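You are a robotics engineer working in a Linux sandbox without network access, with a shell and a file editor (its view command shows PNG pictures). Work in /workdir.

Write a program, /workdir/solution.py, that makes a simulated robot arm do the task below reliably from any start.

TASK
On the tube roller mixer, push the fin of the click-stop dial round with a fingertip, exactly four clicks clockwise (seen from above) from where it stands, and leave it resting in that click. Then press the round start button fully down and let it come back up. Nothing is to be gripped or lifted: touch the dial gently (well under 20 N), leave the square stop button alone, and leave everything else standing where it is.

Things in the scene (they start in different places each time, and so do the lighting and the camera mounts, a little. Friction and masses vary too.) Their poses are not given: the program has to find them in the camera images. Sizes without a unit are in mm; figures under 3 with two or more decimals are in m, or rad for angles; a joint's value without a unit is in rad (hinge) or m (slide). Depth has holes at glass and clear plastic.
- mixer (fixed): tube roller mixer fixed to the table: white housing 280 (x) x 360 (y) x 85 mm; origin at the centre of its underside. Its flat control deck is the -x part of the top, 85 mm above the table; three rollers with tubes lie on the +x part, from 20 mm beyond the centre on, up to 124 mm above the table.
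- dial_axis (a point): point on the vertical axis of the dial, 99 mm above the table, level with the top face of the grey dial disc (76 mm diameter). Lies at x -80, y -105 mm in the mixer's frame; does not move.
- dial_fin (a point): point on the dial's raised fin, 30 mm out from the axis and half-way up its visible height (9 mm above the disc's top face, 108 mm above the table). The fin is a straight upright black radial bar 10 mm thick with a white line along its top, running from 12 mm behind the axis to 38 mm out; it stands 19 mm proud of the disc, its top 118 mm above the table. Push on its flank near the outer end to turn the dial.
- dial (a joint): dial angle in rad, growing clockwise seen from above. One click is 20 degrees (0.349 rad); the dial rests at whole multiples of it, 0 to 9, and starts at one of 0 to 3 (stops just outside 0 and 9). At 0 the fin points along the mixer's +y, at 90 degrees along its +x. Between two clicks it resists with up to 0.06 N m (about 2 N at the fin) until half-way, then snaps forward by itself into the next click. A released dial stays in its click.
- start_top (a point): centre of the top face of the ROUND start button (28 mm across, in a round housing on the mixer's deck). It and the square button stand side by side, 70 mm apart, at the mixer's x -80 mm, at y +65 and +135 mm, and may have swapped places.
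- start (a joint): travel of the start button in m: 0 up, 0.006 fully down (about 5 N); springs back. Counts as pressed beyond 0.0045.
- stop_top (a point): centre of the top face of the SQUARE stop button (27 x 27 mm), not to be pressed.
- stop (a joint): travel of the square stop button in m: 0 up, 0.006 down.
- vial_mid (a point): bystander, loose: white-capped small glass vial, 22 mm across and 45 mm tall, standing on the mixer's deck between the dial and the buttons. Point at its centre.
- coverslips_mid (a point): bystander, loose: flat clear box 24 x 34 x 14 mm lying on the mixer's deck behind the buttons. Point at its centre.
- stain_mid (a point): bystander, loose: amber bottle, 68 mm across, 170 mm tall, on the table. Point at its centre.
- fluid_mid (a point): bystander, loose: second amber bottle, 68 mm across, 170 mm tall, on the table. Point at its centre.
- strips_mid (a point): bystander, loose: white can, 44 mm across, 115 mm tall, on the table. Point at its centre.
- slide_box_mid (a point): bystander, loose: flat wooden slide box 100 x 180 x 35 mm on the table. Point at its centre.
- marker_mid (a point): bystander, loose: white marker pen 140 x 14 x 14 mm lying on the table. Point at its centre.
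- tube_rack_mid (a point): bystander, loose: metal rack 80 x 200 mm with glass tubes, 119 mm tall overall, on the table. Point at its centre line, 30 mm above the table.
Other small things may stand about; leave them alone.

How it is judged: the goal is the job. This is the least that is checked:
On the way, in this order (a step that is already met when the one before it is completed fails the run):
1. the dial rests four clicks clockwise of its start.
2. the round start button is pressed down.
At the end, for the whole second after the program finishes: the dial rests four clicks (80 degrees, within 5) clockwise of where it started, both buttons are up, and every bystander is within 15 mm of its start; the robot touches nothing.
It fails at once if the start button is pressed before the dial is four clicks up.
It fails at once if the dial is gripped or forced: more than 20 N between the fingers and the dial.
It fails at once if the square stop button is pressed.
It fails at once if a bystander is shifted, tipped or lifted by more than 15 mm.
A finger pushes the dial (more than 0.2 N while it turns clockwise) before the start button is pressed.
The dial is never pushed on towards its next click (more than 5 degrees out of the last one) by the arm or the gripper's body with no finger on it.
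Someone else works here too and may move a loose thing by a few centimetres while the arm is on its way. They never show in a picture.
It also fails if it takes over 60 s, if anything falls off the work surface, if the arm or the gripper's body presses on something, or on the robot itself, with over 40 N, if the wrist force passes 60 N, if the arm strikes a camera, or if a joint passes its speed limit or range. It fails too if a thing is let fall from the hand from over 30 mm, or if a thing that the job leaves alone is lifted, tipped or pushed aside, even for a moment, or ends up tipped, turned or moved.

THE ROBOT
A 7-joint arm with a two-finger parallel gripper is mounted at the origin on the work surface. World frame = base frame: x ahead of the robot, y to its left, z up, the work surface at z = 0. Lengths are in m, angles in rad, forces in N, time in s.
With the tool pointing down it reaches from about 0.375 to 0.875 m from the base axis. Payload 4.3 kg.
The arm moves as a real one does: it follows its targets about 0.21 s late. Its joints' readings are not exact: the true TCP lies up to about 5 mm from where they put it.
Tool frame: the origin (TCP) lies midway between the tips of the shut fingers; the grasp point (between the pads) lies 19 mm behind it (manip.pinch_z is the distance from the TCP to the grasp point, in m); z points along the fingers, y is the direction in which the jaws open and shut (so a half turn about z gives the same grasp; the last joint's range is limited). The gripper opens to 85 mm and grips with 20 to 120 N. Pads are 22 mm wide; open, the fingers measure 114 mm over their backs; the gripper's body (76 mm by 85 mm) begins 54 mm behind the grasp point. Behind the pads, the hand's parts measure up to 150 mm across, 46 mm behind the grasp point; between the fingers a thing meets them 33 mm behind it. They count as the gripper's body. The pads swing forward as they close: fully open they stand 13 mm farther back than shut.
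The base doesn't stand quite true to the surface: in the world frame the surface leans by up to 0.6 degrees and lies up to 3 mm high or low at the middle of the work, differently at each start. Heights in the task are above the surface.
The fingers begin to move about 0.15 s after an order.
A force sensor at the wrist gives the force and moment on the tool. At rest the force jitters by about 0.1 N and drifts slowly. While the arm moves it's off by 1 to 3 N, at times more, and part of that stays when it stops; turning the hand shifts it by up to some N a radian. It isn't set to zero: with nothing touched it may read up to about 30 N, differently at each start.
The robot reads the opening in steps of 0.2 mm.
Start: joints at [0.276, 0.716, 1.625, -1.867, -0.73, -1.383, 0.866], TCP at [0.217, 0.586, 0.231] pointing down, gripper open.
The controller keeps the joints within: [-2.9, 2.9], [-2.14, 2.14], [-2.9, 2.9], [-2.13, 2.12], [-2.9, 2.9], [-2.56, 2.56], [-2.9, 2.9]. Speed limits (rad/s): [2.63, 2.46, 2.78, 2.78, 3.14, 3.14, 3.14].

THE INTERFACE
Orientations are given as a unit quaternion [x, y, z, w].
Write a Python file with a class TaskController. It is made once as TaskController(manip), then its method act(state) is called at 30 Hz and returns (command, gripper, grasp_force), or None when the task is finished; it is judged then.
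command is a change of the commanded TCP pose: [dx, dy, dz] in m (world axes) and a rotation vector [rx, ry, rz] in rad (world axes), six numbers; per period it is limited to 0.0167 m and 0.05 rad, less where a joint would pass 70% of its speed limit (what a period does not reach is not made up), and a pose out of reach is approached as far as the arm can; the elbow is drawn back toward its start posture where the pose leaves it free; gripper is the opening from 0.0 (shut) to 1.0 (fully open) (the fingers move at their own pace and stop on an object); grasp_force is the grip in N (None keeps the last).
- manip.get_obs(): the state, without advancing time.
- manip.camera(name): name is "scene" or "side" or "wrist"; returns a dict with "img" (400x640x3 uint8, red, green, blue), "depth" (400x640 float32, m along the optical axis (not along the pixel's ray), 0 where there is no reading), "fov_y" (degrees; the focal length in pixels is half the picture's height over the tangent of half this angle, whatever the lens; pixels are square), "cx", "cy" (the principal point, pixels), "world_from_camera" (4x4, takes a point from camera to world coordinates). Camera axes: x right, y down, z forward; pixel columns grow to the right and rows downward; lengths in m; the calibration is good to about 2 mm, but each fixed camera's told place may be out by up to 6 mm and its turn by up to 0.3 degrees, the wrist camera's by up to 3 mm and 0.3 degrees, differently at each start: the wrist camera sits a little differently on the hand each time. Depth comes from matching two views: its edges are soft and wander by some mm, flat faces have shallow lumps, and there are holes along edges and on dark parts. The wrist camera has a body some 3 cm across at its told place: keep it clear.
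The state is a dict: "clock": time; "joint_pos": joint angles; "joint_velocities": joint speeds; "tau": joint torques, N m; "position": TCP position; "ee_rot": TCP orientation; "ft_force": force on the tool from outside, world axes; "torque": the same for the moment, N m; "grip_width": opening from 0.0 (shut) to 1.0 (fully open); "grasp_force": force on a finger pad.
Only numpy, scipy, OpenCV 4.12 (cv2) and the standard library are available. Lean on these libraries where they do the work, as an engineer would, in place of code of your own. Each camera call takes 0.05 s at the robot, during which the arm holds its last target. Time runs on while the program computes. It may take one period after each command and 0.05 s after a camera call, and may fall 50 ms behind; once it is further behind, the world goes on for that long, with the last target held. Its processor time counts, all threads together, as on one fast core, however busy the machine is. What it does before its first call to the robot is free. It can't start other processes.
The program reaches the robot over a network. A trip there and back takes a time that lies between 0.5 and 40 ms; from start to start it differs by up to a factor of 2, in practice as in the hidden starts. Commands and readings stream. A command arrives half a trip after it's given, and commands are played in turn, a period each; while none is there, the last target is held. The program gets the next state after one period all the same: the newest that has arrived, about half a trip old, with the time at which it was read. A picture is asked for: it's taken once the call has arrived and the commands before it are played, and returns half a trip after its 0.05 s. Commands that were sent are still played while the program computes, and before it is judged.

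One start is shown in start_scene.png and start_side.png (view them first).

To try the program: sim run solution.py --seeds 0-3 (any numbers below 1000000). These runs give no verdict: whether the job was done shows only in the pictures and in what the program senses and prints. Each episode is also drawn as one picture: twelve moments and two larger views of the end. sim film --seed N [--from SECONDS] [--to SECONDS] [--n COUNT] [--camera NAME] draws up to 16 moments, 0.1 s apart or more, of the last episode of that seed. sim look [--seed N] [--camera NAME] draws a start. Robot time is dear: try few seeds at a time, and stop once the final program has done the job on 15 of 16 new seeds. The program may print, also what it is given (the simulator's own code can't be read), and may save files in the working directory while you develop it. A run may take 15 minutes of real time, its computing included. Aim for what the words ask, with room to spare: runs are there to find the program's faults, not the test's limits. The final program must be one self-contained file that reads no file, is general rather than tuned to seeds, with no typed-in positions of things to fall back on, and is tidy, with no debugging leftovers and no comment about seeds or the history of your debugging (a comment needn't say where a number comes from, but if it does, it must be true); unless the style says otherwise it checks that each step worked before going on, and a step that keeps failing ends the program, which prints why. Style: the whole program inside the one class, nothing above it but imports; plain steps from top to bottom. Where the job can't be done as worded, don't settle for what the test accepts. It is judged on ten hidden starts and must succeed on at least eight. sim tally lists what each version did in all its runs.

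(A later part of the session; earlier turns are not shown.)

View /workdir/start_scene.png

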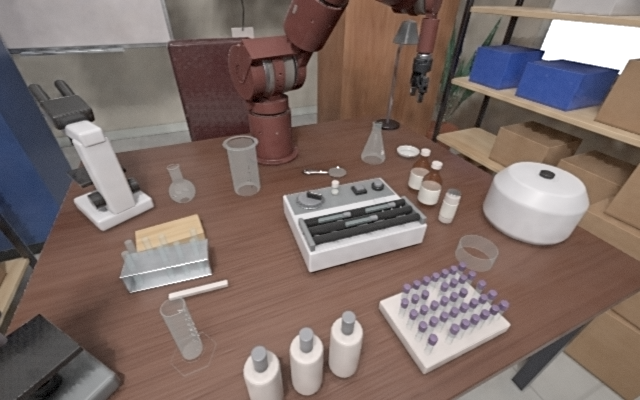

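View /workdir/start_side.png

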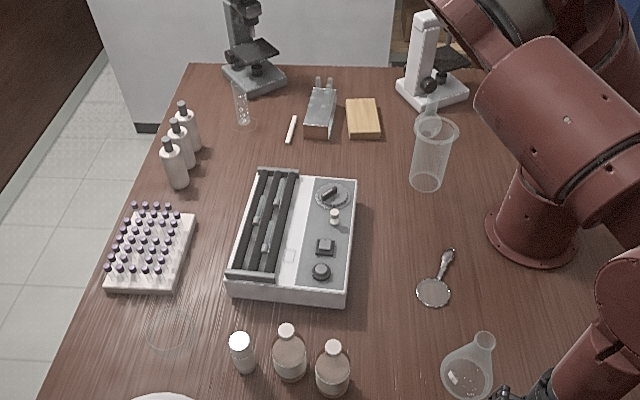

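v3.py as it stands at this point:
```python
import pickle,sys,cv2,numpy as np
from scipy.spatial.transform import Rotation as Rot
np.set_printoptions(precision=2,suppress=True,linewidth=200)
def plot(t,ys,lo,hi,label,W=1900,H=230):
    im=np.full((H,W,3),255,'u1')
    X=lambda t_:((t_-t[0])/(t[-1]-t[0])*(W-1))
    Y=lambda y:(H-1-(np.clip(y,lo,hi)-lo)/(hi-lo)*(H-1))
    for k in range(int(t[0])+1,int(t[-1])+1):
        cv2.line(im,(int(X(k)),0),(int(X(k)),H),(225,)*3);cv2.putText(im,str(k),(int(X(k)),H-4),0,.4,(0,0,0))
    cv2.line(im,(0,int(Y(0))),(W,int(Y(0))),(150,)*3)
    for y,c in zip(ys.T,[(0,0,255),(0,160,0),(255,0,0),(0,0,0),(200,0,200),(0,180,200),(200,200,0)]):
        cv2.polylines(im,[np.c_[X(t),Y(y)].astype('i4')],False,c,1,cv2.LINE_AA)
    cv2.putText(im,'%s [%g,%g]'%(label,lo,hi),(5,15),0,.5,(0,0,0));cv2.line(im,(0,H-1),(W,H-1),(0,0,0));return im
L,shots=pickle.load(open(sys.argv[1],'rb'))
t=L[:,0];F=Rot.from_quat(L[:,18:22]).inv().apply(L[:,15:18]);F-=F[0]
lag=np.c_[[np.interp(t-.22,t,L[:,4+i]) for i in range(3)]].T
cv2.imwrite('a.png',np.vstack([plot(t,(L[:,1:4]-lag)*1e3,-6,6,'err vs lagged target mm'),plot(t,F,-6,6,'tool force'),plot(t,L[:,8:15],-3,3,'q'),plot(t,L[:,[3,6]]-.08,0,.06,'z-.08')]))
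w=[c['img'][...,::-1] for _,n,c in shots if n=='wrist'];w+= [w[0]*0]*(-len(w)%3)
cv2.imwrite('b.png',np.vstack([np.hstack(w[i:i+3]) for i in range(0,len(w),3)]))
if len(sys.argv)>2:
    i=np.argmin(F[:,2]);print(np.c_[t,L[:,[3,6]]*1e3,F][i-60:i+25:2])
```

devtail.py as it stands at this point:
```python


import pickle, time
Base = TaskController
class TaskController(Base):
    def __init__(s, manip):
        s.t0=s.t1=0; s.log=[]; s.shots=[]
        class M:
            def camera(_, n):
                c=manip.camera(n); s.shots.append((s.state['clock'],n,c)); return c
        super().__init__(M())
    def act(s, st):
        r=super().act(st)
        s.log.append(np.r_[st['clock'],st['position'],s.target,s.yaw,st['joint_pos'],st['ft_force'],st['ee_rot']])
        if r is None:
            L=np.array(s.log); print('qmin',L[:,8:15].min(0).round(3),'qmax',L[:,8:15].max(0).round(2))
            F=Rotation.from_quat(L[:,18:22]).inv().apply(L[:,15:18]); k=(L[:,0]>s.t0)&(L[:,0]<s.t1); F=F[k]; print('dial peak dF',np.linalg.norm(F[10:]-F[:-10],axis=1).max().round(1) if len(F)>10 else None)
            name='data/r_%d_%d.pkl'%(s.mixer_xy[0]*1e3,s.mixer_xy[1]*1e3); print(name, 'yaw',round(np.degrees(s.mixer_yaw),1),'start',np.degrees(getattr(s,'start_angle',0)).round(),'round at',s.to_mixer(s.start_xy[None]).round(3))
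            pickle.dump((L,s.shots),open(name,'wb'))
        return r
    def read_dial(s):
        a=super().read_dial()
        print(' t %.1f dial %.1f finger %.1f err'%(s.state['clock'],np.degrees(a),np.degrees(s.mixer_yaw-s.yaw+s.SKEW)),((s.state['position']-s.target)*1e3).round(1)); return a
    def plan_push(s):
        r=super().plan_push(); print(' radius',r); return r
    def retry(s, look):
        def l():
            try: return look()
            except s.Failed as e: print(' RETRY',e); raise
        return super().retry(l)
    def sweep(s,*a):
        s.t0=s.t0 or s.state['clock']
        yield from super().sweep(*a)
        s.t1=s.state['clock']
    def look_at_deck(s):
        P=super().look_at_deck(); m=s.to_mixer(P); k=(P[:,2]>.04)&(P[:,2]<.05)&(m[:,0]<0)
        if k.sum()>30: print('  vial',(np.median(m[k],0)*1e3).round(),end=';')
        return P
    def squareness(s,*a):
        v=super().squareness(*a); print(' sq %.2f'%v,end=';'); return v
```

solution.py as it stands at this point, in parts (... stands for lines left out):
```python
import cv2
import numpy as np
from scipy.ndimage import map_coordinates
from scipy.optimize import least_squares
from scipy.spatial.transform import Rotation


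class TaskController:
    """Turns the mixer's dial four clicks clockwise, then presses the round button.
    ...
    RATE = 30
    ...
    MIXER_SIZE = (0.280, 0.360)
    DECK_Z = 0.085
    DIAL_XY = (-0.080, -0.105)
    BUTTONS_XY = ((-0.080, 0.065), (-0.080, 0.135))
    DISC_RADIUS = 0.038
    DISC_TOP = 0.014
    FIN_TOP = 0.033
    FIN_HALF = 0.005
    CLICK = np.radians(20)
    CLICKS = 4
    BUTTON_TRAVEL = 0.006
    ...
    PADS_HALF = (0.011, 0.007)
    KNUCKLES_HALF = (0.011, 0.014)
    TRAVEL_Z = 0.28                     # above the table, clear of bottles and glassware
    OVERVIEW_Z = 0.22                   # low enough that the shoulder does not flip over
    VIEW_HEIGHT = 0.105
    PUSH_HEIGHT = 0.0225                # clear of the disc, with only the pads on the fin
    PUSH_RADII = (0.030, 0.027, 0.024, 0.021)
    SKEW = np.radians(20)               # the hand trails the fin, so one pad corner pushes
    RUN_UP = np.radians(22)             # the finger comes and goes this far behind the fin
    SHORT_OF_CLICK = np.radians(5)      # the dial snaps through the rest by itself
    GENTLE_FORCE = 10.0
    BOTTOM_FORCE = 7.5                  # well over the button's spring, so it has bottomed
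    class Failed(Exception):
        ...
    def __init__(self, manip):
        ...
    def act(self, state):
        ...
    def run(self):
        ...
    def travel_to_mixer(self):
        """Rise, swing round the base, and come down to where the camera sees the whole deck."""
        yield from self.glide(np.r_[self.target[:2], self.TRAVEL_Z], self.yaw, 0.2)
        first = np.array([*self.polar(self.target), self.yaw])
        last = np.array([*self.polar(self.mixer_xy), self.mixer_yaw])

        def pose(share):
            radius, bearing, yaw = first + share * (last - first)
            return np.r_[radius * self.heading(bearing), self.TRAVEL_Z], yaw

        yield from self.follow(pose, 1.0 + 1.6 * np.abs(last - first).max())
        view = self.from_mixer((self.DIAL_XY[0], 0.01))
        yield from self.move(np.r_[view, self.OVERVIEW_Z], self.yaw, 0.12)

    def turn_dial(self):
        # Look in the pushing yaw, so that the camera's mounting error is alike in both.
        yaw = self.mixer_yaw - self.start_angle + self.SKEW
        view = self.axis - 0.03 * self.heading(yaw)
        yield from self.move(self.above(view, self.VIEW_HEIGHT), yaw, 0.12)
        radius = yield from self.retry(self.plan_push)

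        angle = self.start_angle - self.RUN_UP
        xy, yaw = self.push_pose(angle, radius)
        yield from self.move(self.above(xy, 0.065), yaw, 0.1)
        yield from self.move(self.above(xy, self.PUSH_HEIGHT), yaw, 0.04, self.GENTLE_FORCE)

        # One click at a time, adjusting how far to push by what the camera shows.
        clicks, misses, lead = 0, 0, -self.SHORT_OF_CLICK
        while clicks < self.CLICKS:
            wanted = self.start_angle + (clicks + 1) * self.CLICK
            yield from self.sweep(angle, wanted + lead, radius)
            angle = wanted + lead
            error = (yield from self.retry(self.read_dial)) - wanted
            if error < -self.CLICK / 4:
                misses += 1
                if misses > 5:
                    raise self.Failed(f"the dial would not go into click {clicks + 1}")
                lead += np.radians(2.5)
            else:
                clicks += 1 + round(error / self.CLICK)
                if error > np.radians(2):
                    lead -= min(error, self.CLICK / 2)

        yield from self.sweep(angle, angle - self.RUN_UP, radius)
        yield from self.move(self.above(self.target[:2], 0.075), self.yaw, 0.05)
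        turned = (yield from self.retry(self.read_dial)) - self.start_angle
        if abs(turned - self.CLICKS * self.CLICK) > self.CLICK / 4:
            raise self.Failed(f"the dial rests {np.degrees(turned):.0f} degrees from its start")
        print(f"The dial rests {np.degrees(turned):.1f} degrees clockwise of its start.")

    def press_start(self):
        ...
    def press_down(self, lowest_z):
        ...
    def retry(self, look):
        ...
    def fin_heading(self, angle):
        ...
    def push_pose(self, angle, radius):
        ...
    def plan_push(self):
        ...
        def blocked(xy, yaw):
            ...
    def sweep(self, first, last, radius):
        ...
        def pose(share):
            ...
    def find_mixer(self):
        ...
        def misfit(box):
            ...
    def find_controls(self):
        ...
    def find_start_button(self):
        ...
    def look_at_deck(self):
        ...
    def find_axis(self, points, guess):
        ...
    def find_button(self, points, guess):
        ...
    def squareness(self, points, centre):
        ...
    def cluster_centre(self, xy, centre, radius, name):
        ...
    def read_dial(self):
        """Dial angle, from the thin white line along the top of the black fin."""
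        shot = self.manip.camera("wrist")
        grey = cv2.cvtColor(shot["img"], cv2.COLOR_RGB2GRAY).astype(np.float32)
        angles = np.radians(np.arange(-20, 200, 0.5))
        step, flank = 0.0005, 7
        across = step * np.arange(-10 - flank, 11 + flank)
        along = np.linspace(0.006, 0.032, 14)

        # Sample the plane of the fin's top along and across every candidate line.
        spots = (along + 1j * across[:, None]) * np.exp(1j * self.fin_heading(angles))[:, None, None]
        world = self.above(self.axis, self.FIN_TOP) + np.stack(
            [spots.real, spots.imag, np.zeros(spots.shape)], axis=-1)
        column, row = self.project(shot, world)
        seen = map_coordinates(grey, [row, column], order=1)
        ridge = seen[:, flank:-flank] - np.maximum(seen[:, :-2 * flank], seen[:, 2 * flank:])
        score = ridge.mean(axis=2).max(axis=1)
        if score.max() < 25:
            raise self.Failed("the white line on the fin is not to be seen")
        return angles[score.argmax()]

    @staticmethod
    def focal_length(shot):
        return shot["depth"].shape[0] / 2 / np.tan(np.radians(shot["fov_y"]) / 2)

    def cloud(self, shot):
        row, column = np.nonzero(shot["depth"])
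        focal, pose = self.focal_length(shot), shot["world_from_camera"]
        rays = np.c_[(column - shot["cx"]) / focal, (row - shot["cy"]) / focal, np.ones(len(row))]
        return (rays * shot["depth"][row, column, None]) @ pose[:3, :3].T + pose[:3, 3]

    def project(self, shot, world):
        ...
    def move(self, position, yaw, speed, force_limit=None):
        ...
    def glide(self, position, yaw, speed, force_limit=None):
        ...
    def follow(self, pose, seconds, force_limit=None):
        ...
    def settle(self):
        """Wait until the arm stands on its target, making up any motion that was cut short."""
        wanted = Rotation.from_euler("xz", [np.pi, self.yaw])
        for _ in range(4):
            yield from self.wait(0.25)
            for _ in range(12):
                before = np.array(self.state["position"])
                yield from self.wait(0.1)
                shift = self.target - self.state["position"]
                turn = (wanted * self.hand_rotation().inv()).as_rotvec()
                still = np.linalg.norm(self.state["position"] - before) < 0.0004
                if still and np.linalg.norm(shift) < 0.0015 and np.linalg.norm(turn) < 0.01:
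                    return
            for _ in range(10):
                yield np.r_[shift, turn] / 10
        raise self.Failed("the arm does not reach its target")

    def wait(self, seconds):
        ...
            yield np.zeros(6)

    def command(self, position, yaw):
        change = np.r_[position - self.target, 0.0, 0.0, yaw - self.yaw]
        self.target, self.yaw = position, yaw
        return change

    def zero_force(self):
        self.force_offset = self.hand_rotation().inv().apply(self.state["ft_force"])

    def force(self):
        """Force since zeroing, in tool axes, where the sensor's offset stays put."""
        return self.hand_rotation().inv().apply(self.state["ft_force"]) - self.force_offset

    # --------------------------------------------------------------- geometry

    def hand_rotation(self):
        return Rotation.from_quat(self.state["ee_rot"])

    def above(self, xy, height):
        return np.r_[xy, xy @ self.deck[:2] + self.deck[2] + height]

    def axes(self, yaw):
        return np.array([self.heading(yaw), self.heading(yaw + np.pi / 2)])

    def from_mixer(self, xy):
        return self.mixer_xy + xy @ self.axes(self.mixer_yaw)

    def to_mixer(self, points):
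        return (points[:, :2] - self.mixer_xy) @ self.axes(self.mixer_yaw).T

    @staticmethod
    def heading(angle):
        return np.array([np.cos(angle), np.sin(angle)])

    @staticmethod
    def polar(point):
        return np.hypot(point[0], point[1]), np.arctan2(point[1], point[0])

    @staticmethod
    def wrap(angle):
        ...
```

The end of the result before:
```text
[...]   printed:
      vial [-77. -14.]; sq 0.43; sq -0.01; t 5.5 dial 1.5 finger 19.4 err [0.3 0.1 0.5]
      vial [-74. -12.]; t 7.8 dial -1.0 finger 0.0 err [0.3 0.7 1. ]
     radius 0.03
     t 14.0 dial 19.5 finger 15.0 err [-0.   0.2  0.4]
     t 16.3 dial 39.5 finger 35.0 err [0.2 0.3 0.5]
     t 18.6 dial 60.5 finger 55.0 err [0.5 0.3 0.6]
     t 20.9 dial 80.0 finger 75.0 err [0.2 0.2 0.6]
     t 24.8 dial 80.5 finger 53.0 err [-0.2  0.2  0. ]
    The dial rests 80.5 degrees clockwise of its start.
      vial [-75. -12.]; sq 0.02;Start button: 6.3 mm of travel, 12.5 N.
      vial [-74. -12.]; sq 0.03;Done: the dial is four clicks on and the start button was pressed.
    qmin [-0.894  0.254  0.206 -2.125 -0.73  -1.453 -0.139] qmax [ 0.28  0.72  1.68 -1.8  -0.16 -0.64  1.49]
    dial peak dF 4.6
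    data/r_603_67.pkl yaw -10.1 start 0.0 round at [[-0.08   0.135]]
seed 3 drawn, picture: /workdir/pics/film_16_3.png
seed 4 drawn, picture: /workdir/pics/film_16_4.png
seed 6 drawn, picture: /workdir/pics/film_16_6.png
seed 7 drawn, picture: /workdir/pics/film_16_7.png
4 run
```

```bash
cd /workdir; python3 v3.py data/r_544_-48.pkl
```

View /workdir/a.png

View /workdir/b.png

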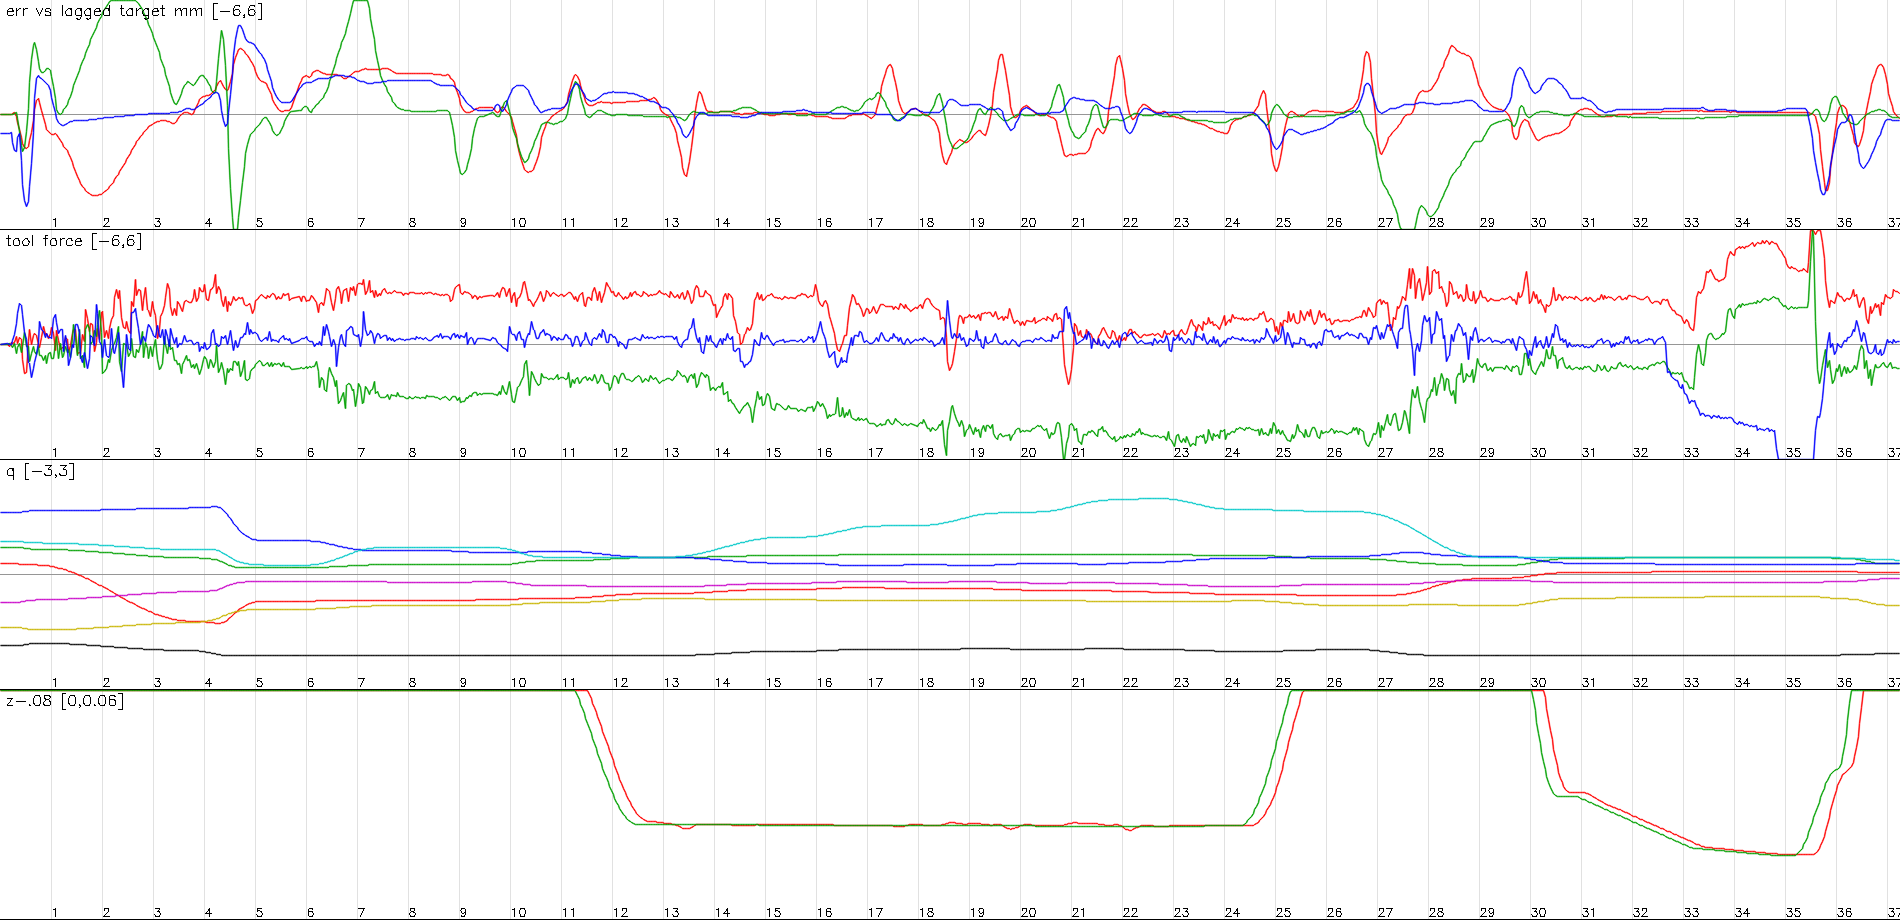

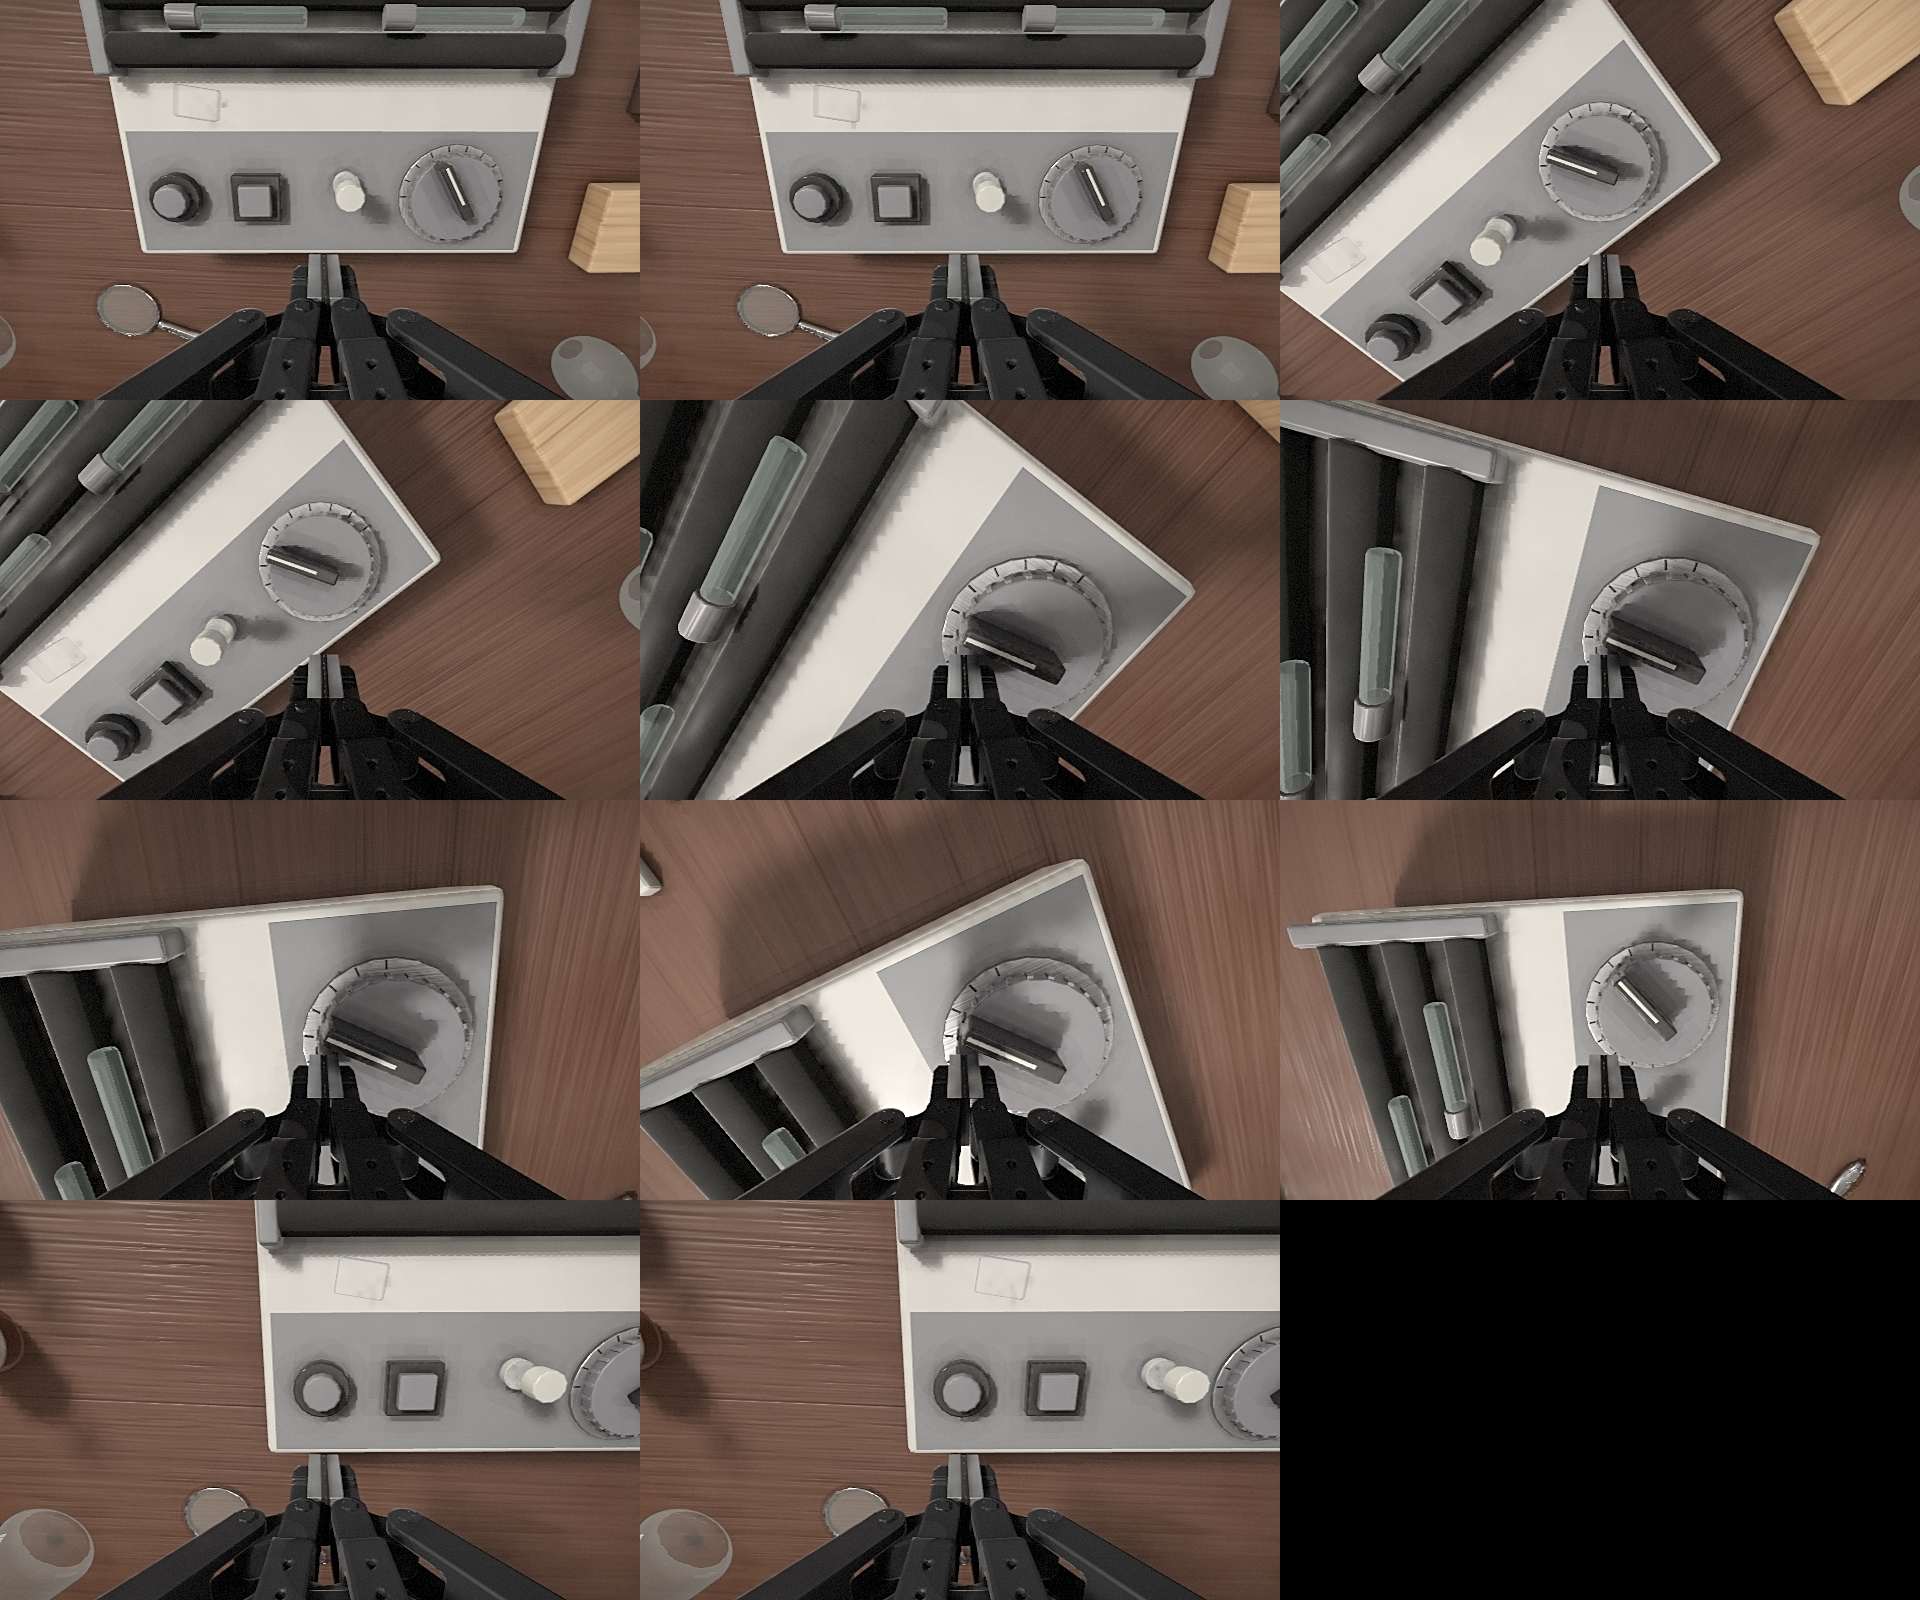

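```bash
cd /workdir; python3 - <<'E'
s=open('solution.py').read()
def rep(a,b):
    global s
    assert s.count(a)==1,a
    s=s.replace(a,b)
rep("from scipy.ndimage import map_coordinates","from scipy.ndimage import gaussian_filter, map_coordinates")
rep("np.arange(-10 - flank, 11 + flank)","np.arange(-16 - flank, 17 + flank)")
rep("along = np.linspace(0.006, 0.032, 14)","along = np.linspace(0.005, 0.033, 20)")
rep("score = ridge.mean(axis=2).max(axis=1)","score = gaussian_filter(ridge.mean(axis=2), (2, 1.5)).max(axis=1)")
rep("self.OVERVIEW_Z], self.yaw, 0.12)","self.OVERVIEW_Z], self.yaw, 0.06)")
open('solution.py','w').write(s)
E
cat > off2.py <<'E'
import pickle,glob,numpy as np,time,sys
src=open('solution.py').read().replace("        if score.max() < 25:","        self.dbg=(int(score.max()),int(score[abs(angles-angles[score.argmax()])>.35].max()),float(across[flank:-flank][ridge.mean(2)[score.argmax()].argmax()]*1e3))\n        if score.max() < 25:")
exec(src);T=TaskController
class M:
    def camera(s,n): return next(s.it)[2]
m=M()
for fn in sorted(glob.glob('data/r_*')):
    L,shots=pickle.load(open(fn,'rb'));m.it=iter(shots);t=T(m);t.find_mixer();c=t.mixer_xy.copy(),t.mixer_yaw;t.find_controls();o=[t.dbg]
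    e=((c[0]-t.mixer_xy)*1e3).round(),np.degrees(c[1]-t.mixer_yaw).round(1);t.plan_push();o.append(t.dbg)
    a=[]
    for i in range(len(shots)-8):
        t0=time.process_time();a.append(np.degrees(t.read_dial()-t.start_angle).round(1));o.append(t.dbg);dt=time.process_time()-t0
    print(fn,*e,np.array(a),'score',[x[0] for x in o],'2nd',max(x[1] for x in o),'off',[round(x[2]) for x in o],round(dt,3))
E
python3 off2.py
```

```text
data/r_544_-47.pkl [ 4. -1.] 0.4 [18.  39.  59.5 79.5 79.5] score [127, 115, 71, 65, 72, 70, 67] 2nd 5 off [0, 0, -2, -1, 0, 0, 0] 0.028
data/r_544_-48.pkl [4. 0.] 0.2 [19.  39.  59.  80.5 79.5] score [123, 112, 71, 62, 69, 73, 94] 2nd 9 off [0, 0, -2, -1, -2, -2, -1] 0.027
data/r_561_-39.pkl [13.  6.] 1.3 [19.5 39.5 59.5 80.5 80. ] score [124, 118, 75, 79, 74, 84, 101] 2nd 0 off [0, 0, 0, 0, 2, 2, 2] 0.024
data/r_591_79.pkl [2. 1.] 0.8 [20.  40.5 61.  80.  80.5] score [99, 90, 57, 55, 60, 75, 84] 2nd 1 off [0, 0, -2, -2, -2, -2, -2] 0.031
data/r_595_-31.pkl [2. 0.] 3.0 [20. 41. 61. 80. 80.] score [96, 93, 71, 70, 82, 92, 104] 2nd 3 off [-1, 0, 0, 0, -1, -2, -1] 0.027
data/r_603_-44.pkl [4. 1.] 2.1 [19.  39.  60.5 80.5 80.5] score [120, 112, 69, 67, 65, 78, 94] 2nd 0 off [0, 0, -2, 0, 0, 1, 1] 0.03
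data/r_603_67.pkl [4. 1.] 0.6 [20.5 39.5 59.5 80.5 80.5] score [130, 118, 106, 105, 110, 111, 117] 2nd 1 off [0, 0, -2, -2, -2, -2, -1] 0.027
data/r_626_49.pkl [0. 2.] -0.3 [20.  40.5 61.  80.  80.5] score [128, 108, 68, 63, 59, 67, 97] 2nd 0 off [0, 0, -1, 0, 0, -2, -2] 0.026
data/r_640_-1.pkl [-0.  1.] 1.8 [19.5 40.5 60.5 80.  80. ] score [100, 113, 95, 96, 96, 95, 100] 2nd 1 off [0, 0, -1, 0, 0, 0, 0] 0.024
data/r_640_0.pkl [ 0. -0.] 1.7 [20.  40.5 60.  80.5 79.5] score [111, 112, 100, 99, 100, 93, 101] 2nd 0 off [0, -1, -1, 0, 0, 0, 0] 0.026
```

```bash
cd /workdir; sed -i 's/score.max() < 25/score.max() < 20/' solution.py
python3 - <<'E'
s=open('solution.py').read()
a='''        print(f"The dial rests {np.degrees(turned):.1f} degrees clockwise of its start.")'''
assert a in s
s=s.replace(a,'''        print(f"Dial: turned {np.degrees(turned):.1f} degrees clockwise "
              f"from click {round(self.start_angle / self.CLICK)}.")''')
open('solution.py','w').write(s)
E
sed -n 1,215p solution.py; md5sum solution.py; sim run solution.py --seeds 100-103
```

```text
import cv2
import numpy as np
from scipy.ndimage import gaussian_filter, map_coordinates
from scipy.optimize import least_squares
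from scipy.spatial.transform import Rotation


class TaskController:
    """Turns the mixer's dial four clicks clockwise, then presses the round button.

    Units are m, rad, N and s. The hand points down with its fingers shut, so a pose
    is a fingertip position and a yaw (the heading of the tool's x axis, which is the
    side the wrist camera is on). Steps that move the arm are generators that yield
    one command per period.
    """

    RATE = 30

    # The mixer, in its own frame; heights are above its deck.
    MIXER_SIZE = (0.280, 0.360)
    DECK_Z = 0.085
    DIAL_XY = (-0.080, -0.105)
    BUTTONS_XY = ((-0.080, 0.065), (-0.080, 0.135))
    DISC_RADIUS = 0.038
    DISC_TOP = 0.014
    FIN_TOP = 0.033
    FIN_HALF = 0.005
    CLICK = np.radians(20)
    CLICKS = 4
    BUTTON_TRAVEL = 0.006

    # Half sizes of the shut fingers along tool x and y.
    PADS_HALF = (0.011, 0.007)
    KNUCKLES_HALF = (0.011, 0.014)

    TRAVEL_Z = 0.28                     # above the table, clear of bottles and glassware
    OVERVIEW_Z = 0.22                   # low enough that the shoulder does not flip over
    VIEW_HEIGHT = 0.105
    PUSH_HEIGHT = 0.0225                # clear of the disc, with only the pads on the fin
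    PUSH_RADII = (0.030, 0.027, 0.024, 0.021)
    SKEW = np.radians(20)               # the hand trails the fin, so one pad corner pushes
    RUN_UP = np.radians(22)             # the finger comes and goes this far behind the fin
    SHORT_OF_CLICK = np.radians(5)      # the dial snaps through the rest by itself
    GENTLE_FORCE = 10.0
    BOTTOM_FORCE = 7.5                  # well over the button's spring, so it has bottomed

    class Failed(Exception):
        """A step did not work; the message says why."""

    def __init__(self, manip):
        self.manip = manip
        self.steps = self.run()

    def act(self, state):
        self.state = state
        command = next(self.steps, None)
        return None if command is None else (command, 0.0, 20.0)

    # ---------------------------------------------------------------- the job

    def run(self):
        self.target = np.array(self.state["position"])
        self.yaw = self.hand_rotation().as_euler("xyz")[2]
        try:
            yield from self.retry(self.find_mixer)
            yield from self.travel_to_mixer()
            yield from self.retry(self.find_controls)
            yield from self.turn_dial()
            yield from self.press_start()
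            print("Done: the dial is four clicks on and the start button was pressed.")
        except self.Failed as why:
            print(f"Stopped: {why}.")
            yield from self.glide(np.r_[self.target[:2], self.TRAVEL_Z], self.yaw, 0.1)
            yield from self.wait(0.5)

    def travel_to_mixer(self):
        """Rise, swing round the base, and come down to where the camera sees the whole deck."""
        yield from self.glide(np.r_[self.target[:2], self.TRAVEL_Z], self.yaw, 0.2)
        first = np.array([*self.polar(self.target), self.yaw])
        last = np.array([*self.polar(self.mixer_xy), self.mixer_yaw])

        def pose(share):
            radius, bearing, yaw = first + share * (last - first)
            return np.r_[radius * self.heading(bearing), self.TRAVEL_Z], yaw

        yield from self.follow(pose, 1.0 + 1.6 * np.abs(last - first).max())
        view = self.from_mixer((self.DIAL_XY[0], 0.01))
        yield from self.move(np.r_[view, self.OVERVIEW_Z], self.yaw, 0.06)

    def turn_dial(self):
        # Look in the pushing yaw, so that the camera's mounting error is alike in both.
        yaw = self.mixer_yaw - self.start_angle + self.SKEW
        view = self.axis - 0.03 * self.heading(yaw)
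        yield from self.move(self.above(view, self.VIEW_HEIGHT), yaw, 0.12)
        radius = yield from self.retry(self.plan_push)

        angle = self.start_angle - self.RUN_UP
        xy, yaw = self.push_pose(angle, radius)
        yield from self.move(self.above(xy, 0.065), yaw, 0.1)
        yield from self.move(self.above(xy, self.PUSH_HEIGHT), yaw, 0.04, self.GENTLE_FORCE)

        # One click at a time, adjusting how far to push by what the camera shows.
        clicks, misses, lead = 0, 0, -self.SHORT_OF_CLICK
        while clicks < self.CLICKS:
            wanted = self.start_angle + (clicks + 1) * self.CLICK
            yield from self.sweep(angle, wanted + lead, radius)
            angle = wanted + lead
            error = (yield from self.retry(self.read_dial)) - wanted
            if error < -self.CLICK / 4:
                misses += 1
                if misses > 5:
                    raise self.Failed(f"the dial would not go into click {clicks + 1}")
                lead += np.radians(2.5)
            else:
                clicks += 1 + round(error / self.CLICK)
                if error > np.radians(2):
                    lead -= min(error, self.CLICK / 2)

        yield from self.sweep(angle, angle - self.RUN_UP, radius)
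        yield from self.move(self.above(self.target[:2], 0.075), self.yaw, 0.05)
        turned = (yield from self.retry(self.read_dial)) - self.start_angle
        if abs(turned - self.CLICKS * self.CLICK) > self.CLICK / 4:
            raise self.Failed(f"the dial rests {np.degrees(turned):.0f} degrees from its start")
        print(f"Dial: turned {np.degrees(turned):.1f} degrees clockwise "
              f"from click {round(self.start_angle / self.CLICK)}.")

    def press_start(self):
        view = self.start_xy - 0.015 * self.heading(self.mixer_yaw)
        yield from self.move(self.above(view, self.VIEW_HEIGHT), self.mixer_yaw, 0.2)
        xy, top = yield from self.retry(self.find_start_button)

        for _ in range(2):
            yield from self.move(self.above(xy, top + 0.008), self.yaw, 0.1, self.GENTLE_FORCE)
            travel = yield from self.press_down(self.above(xy, top)[2] - 2.5 * self.BUTTON_TRAVEL)
            yield from self.glide(self.above(xy, top + 0.015), self.yaw, 0.04)
            if travel > 0.75 * self.BUTTON_TRAVEL:
                break
        else:
            raise self.Failed("the start button did not go all the way down")

        yield from self.move(self.above(view, self.VIEW_HEIGHT), self.yaw, 0.15)
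        _, top_after = yield from self.retry(self.find_start_button)
        if top_after < top - self.BUTTON_TRAVEL / 3:
            raise self.Failed("the start button did not come back up")

    def press_down(self, lowest_z):
        """Creep down to a hard stop; return how far the finger went after first touching."""
        self.zero_force()
        touch_z = self.state["position"][2]
        while (force := -self.force()[2]) < self.BOTTOM_FORCE:
            if self.target[2] < lowest_z:
                return 0.0
            if force < 0.8:
                touch_z = self.state["position"][2]
            sunk = touch_z - self.state["position"][2]
            speed = 0.006 if sunk < self.BUTTON_TRAVEL / 2 else 0.0012
            yield self.command(self.target - [0, 0, speed / self.RATE], self.yaw)
        yield from self.wait(0.3)
        travel = touch_z - self.state["position"][2]
        print(f"Start button: {1e3 * travel:.1f} mm of travel, {-self.force()[2]:.1f} N.")
        return travel

    def retry(self, look):
        """Return what a camera step finds, giving it three pictures to do so."""
        for _ in range(2):
            try:
                return look()
            except self.Failed:
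                yield from self.wait(0.2)
        return look()

    # ------------------------------------------------------ pushing the fin

    def fin_heading(self, angle):
        return self.mixer_yaw + np.pi / 2 - angle

    def push_pose(self, angle, radius):
        """Fingertip xy and yaw that put a pad's corner on the fin when it is at `angle`."""
        forward = self.mixer_yaw - angle
        outward = radius * self.heading(self.fin_heading(angle))
        behind = self.FIN_HALF + self.heading(self.SKEW) @ self.PADS_HALF
        return self.axis + outward - behind * self.heading(forward), forward + self.SKEW

    def plan_push(self):
        """Find the axis from close by; return the largest radius that clears the vial."""
        points = self.look_at_deck()
        self.axis = self.find_axis(points, self.axis)
        if abs(self.read_dial() - self.start_angle) > self.CLICK / 4:
            raise self.Failed("two views of the dial disagree on its click")

        distance = np.linalg.norm(points[:, :2] - self.axis, axis=1)
        tall = (points[:, 2] > self.PUSH_HEIGHT) & (points[:, 2] < 0.06)
        obstacles = points[tall & (distance > self.DISC_RADIUS + 0.005), :2]

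        def blocked(xy, yaw):
            offsets = np.abs((obstacles - xy) @ self.axes(yaw).T)
            return np.all(offsets < np.add(self.KNUCKLES_HALF, 0.004), axis=1).sum() >= 5

        angles = self.start_angle + np.linspace(-self.RUN_UP, self.CLICKS * self.CLICK, 30)
        for radius in self.PUSH_RADII:
            if not any(blocked(*self.push_pose(angle, radius)) for angle in angles):
                return radius
        raise self.Failed("something stands too near the dial for the finger to pass")

    def sweep(self, first, last, radius):
        """Carry the finger round the axis from one dial angle to another."""
        def pose(share):
            xy, yaw = self.push_pose(first + share * (last - first), radius)
            return self.above(xy, self.PUSH_HEIGHT), yaw

        yield from self.follow(pose, 0.3 + 3.0 * abs(last - first), self.GENTLE_FORCE)
        yield from self.settle()

    # ----------------------------------------------------------------- vision

6dfb45dee0837ac417ceeae3780a4aae  solution.py
seed 100: ran (38.28 s)
  peaks (forces smoothed over 0.04 s; joint_speed as a share of its limit): {'wrist_N': 13.41, 'joint_speed': 0.34}
  printed:
    Dial: turned 79.5 degrees clockwise from click 3.
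    Start button: 6.2 mm of travel, 12.9 N.
    Done: the dial is four clicks on and the start button was pressed.
seed 101: ran (18.52 s)
  peaks (forces smoothed over 0.04 s; joint_speed as a share of its limit): {'wrist_N': 3.69, 'joint_speed': 0.23}
  printed:
    Stopped: the finger met more resistance than it should.
seed 102: ran (36.67 s)
  peaks (forces smoothed over 0.04 s; joint_speed as a share of its limit): {'wrist_N': 12.59, 'joint_speed': 0.32}
  printed:
    Dial: turned 79.5 degrees clockwise from click 0.
    Start button: 6.2 mm of travel, 12.2 N.
    Done: the dial is four clicks on and the start button was pressed.
seed 103: ran (36.62 s)
  peaks (forces smoothed over 0.04 s; joint_speed as a share of its limit): {'wrist_N': 14.28, 'joint_speed': 0.35}
  printed:
    Dial: turned 80.0 degrees clockwise from click 0.
    Start button: 6.2 mm of travel, 13.1 N.
    Done: the dial is four clicks on and the start button was pressed.
seed 100 drawn, picture: /workdir/pics/film_20_100.png
seed 101 drawn, picture: /workdir/pics/film_20_101.png
seed 102 drawn, picture: /workdir/pics/film_20_102.png
seed 103 drawn, picture: /workdir/pics/film_20_103.png
4 run
```

```bash
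cd /workdir; cat solution.py devtail.py > dev.py; sim run dev.py --seeds 101 | tee o.txt; python3 v3.py $(grep -o 'data/r_[^ ]*' o.txt); cat > ft.py <<'E'
import pickle,glob,numpy as np
from scipy.spatial.transform import Rotation as Rot
np.set_printoptions(precision=1,suppress=True,linewidth=200)
for fn in sorted(glob.glob('data/r_*')):
    L,_=pickle.load(open(fn,'rb'));L=L[L[:,3]>.125];R=Rot.from_quat(L[:,18:22]).as_matrix();F=L[:,15:18]
    A=np.concatenate([R[:,:2,:2],np.tile(np.eye(2),(len(L),1,1))],2).reshape(-1,4);w=np.linalg.lstsq(A,F[:,:2].ravel(),rcond=None)[0]
    r=A@w-F[:,:2].ravel();print(fn,'tool',w[:2],'world',w[2:],'res',r.std().round(2),abs(r).max().round(1),'z',F[:,2].std().round(2),np.ptp(F[:,2]).round(1))
E
python3 ft.py
```

View /workdir/a.png

```text
seed 101: ran (18.52 s)
  peaks (forces smoothed over 0.04 s; joint_speed as a share of its limit): {'wrist_N': 3.69, 'joint_speed': 0.23}
  printed:
      vial [-100.   -9.]; sq 0.43; sq -0.03; t 6.5 dial 20.0 finger 19.6 err [0.2 0.3 0.5]
      vial [-92. -10.]; t 8.5 dial 20.0 finger 20.0 err [0.4 1.  0.5]
     radius 0.03
    Stopped: the finger met more resistance than it should.
    qmin [-1.25   0.338  0.921 -2.124 -0.73  -1.454  0.18 ] qmax [ 0.28  0.72  1.68 -1.72 -0.34 -0.84  0.87]
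    dial peak dF None
    data/r_637_-28.pkl yaw 2.4 start 20.0 round at [[-0.08   0.135]]
seed 101 drawn, picture: /workdir/pics/film_21_101.png
1 run
data/r_544_-47.pkl tool [1.4 0.5] world [ 2.1 -1.2] res 0.43 1.9 z 0.48 4.3
data/r_544_-48.pkl tool [1.4 0.5] world [ 2.1 -1.2] res 0.44 1.8 z 0.52 4.4
data/r_561_-39.pkl tool [-0.1  1.8] world [-2.  -1.7] res 0.44 1.7 z 0.51 3.8
data/r_591_79.pkl tool [-2.4  4.4] world [-2.4 -2.2] res 0.46 2.4 z 0.51 4.0
data/r_595_-31.pkl tool [4.6 0.1] world [-5.3  4.7] res 0.44 1.9 z 0.48 4.1
data/r_603_-44.pkl tool [ 7.9 -1.4] world [ 1.8 -0.9] res 0.44 1.7 z 0.44 3.3
data/r_603_67.pkl tool [2.3 1.8] world [-0.7 -7.7] res 0.44 2.3 z 0.46 4.1
data/r_626_49.pkl tool [ 2.5 -2. ] world [  2.4 -10.9] res 0.52 2.2 z 0.49 3.3
data/r_637_-28.pkl tool [ 3.  -3.1] world [  8.7 -15.8] res 0.44 1.8 z 0.48 4.1
data/r_640_-1.pkl tool [-2.9 -2.2] world [-4.8  1.6] res 0.44 1.9 z 0.51 4.2
data/r_640_0.pkl tool [-3.  -2.2] world [-4.8  1.6] res 0.44 1.8 z 0.48 4.3
```

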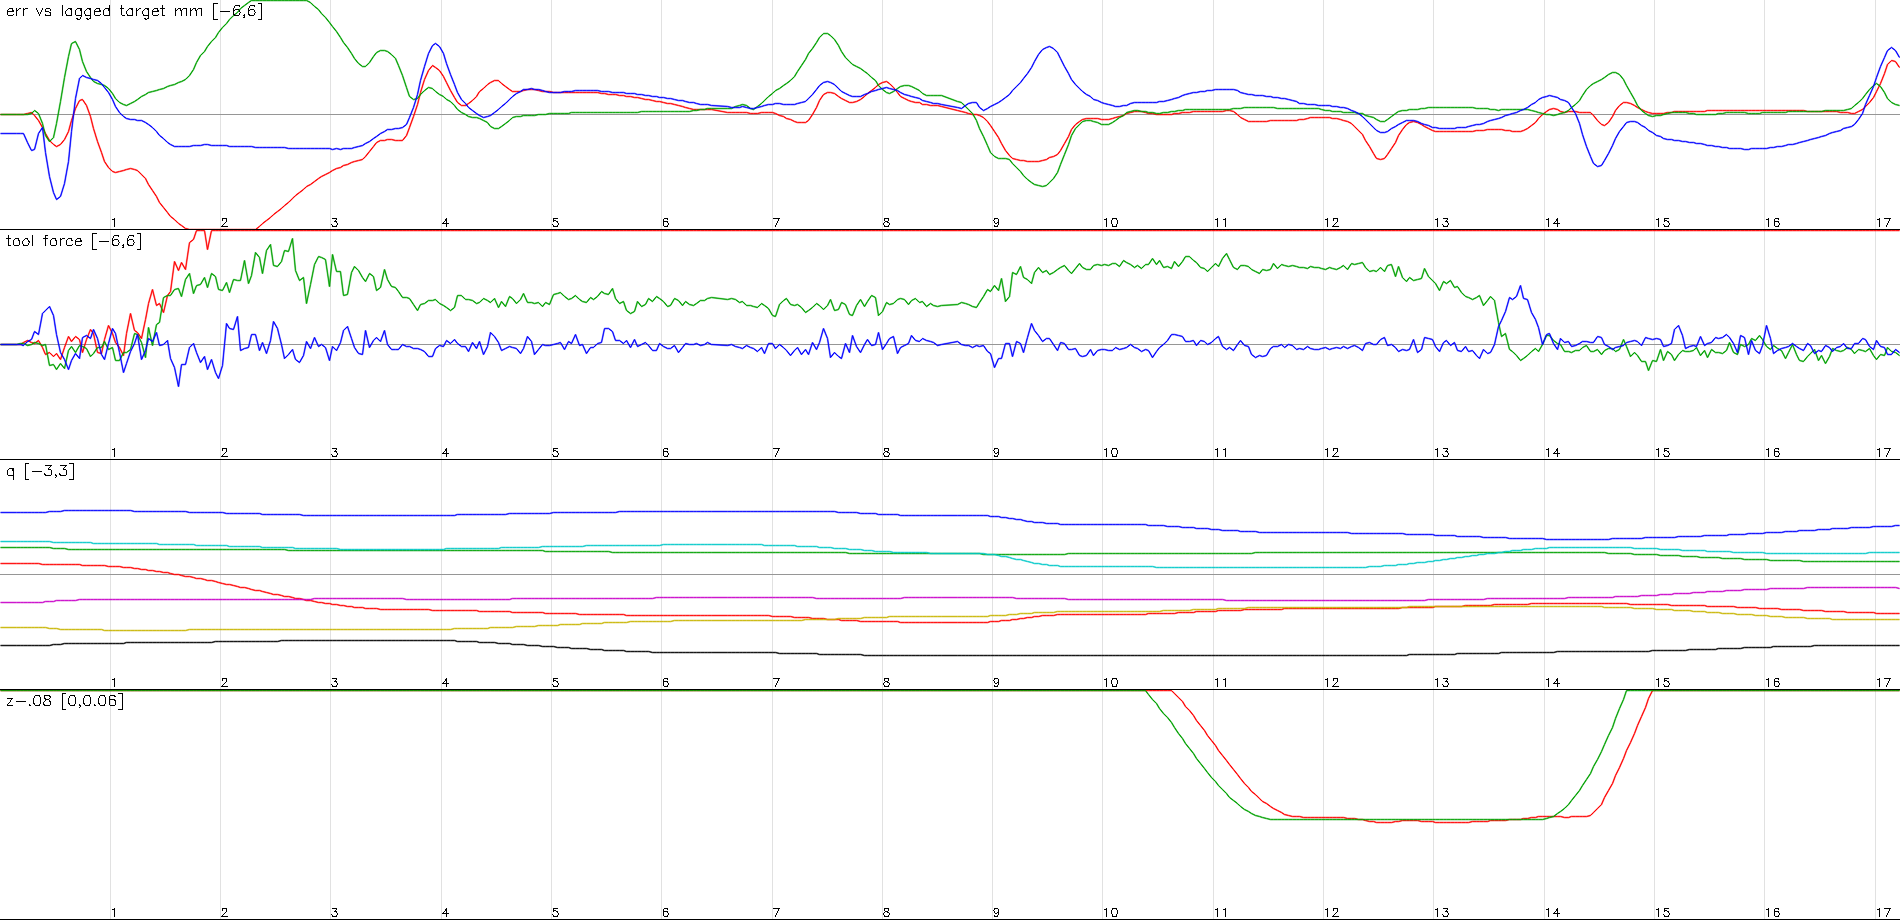

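```bash
cd /workdir; python3 - <<'E'
s=open('solution.py').read()
def rep(a,b):
    global s
    assert s.count(a)==1,a
    s=s.replace(a,b)
rep('''        self.steps = self.run()
''','''        self.turning_offset = np.zeros(3)
        self.steps = self.run()
''')
rep('''            yield from self.travel_to_mixer()
''','''            before = self.state
            yield from self.travel_to_mixer()
            self.calibrate_force(before, self.state)
''')
rep('self.yaw = self.hand_rotation().as_euler','self.yaw = self.hand_rotation(self.state).as_euler')
rep('(wanted * self.hand_rotation().inv())','(wanted * self.hand_rotation(self.state).inv())')
rep('''    def hand_rotation(self):
        return Rotation.from_quat(self.state["ee_rot"])
''','''    @staticmethod
    def hand_rotation(state):
        return Rotation.from_quat(state["ee_rot"])
''')
a=s.index("    def zero_force(");b=s.index("    # --------------------------------------------------------------- geometry")
s=s[:a]+'''    # ------------------------------------------------------------------ force

    def calibrate_force(self, before, after):
        """From two free readings, find the part of the sensor's offset that turns with the hand."""
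        turn = self.hand_rotation(after).as_matrix() - self.hand_rotation(before).as_matrix()
        change = np.subtract(after["ft_force"], before["ft_force"])
        self.turning_offset = np.linalg.solve(turn.T @ turn + 0.02 * np.eye(3), turn.T @ change)

    def reading(self):
        return self.state["ft_force"] - self.hand_rotation(self.state).apply(self.turning_offset)

    def zero_force(self):
        self.force_zero = self.reading()

    def force(self):
        """Force on the tool since zeroing, in world axes."""
        return self.reading() - self.force_zero

'''+s[b:]
rep("(force := -self.force()[2])","(force := self.force()[2])")
rep("{-self.force()[2]:.1f}","{self.force()[2]:.1f}")
open('solution.py','w').write(s)
d=open('devtail.py').read()
d=d.replace("F=Rotation.from_quat(L[:,18:22]).inv().apply(L[:,15:18]);","F=L[:,15:18]-Rotation.from_quat(L[:,18:22]).apply(s.turning_offset); print('offset',s.turning_offset.round(1));")
open('devtail.py','w').write(d)
E
cat solution.py devtail.py > dev.py; sim run dev.py --seeds 101
```

```text
seed 101: ran (36.25 s)
  peaks (forces smoothed over 0.04 s; joint_speed as a share of its limit): {'wrist_N': 14.52, 'joint_speed': 0.23}
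  printed:
      vial [-100.   -9.]; sq 0.43; sq -0.03; t 6.5 dial 20.0 finger 19.6 err [0.2 0.3 0.5]
      vial [-92. -10.]; t 8.5 dial 20.0 finger 20.0 err [0.4 1.  0.5]
     radius 0.03
     t 14.6 dial 40.0 finger 35.0 err [-0.   0.2  0.4]
     t 16.3 dial 60.0 finger 55.0 err [0.2 0.6 0.2]
     t 18.5 dial 80.0 finger 75.0 err [0.1 0.2 0.4]
     t 20.7 dial 99.5 finger 95.0 err [0.3 0.2 0.5]
     t 24.6 dial 100.0 finger 73.0 err [0.1 0.3 0.4]
    Dial: turned 80.0 degrees clockwise from click 1.
      vial [-93.  -9.]; sq -0.01;Start button: 6.4 mm of travel, 14.2 N.
      vial [-93.  -9.]; sq -0.04;Done: the dial is four clicks on and the start button was pressed.
    qmin [-1.25   0.429  0.802 -2.124 -0.742 -1.454  0.18 ] qmax [ 0.28  0.72  1.68 -1.72 -0.5  -0.84  1.76]
    offset [ 3.  -2.8  0. ]
    dial peak dF 5.2
    data/r_637_-28.pkl yaw 2.4 start 20.0 round at [[-0.08   0.135]]
seed 101 drawn, picture: /workdir/pics/film_22_101.png
1 run
```

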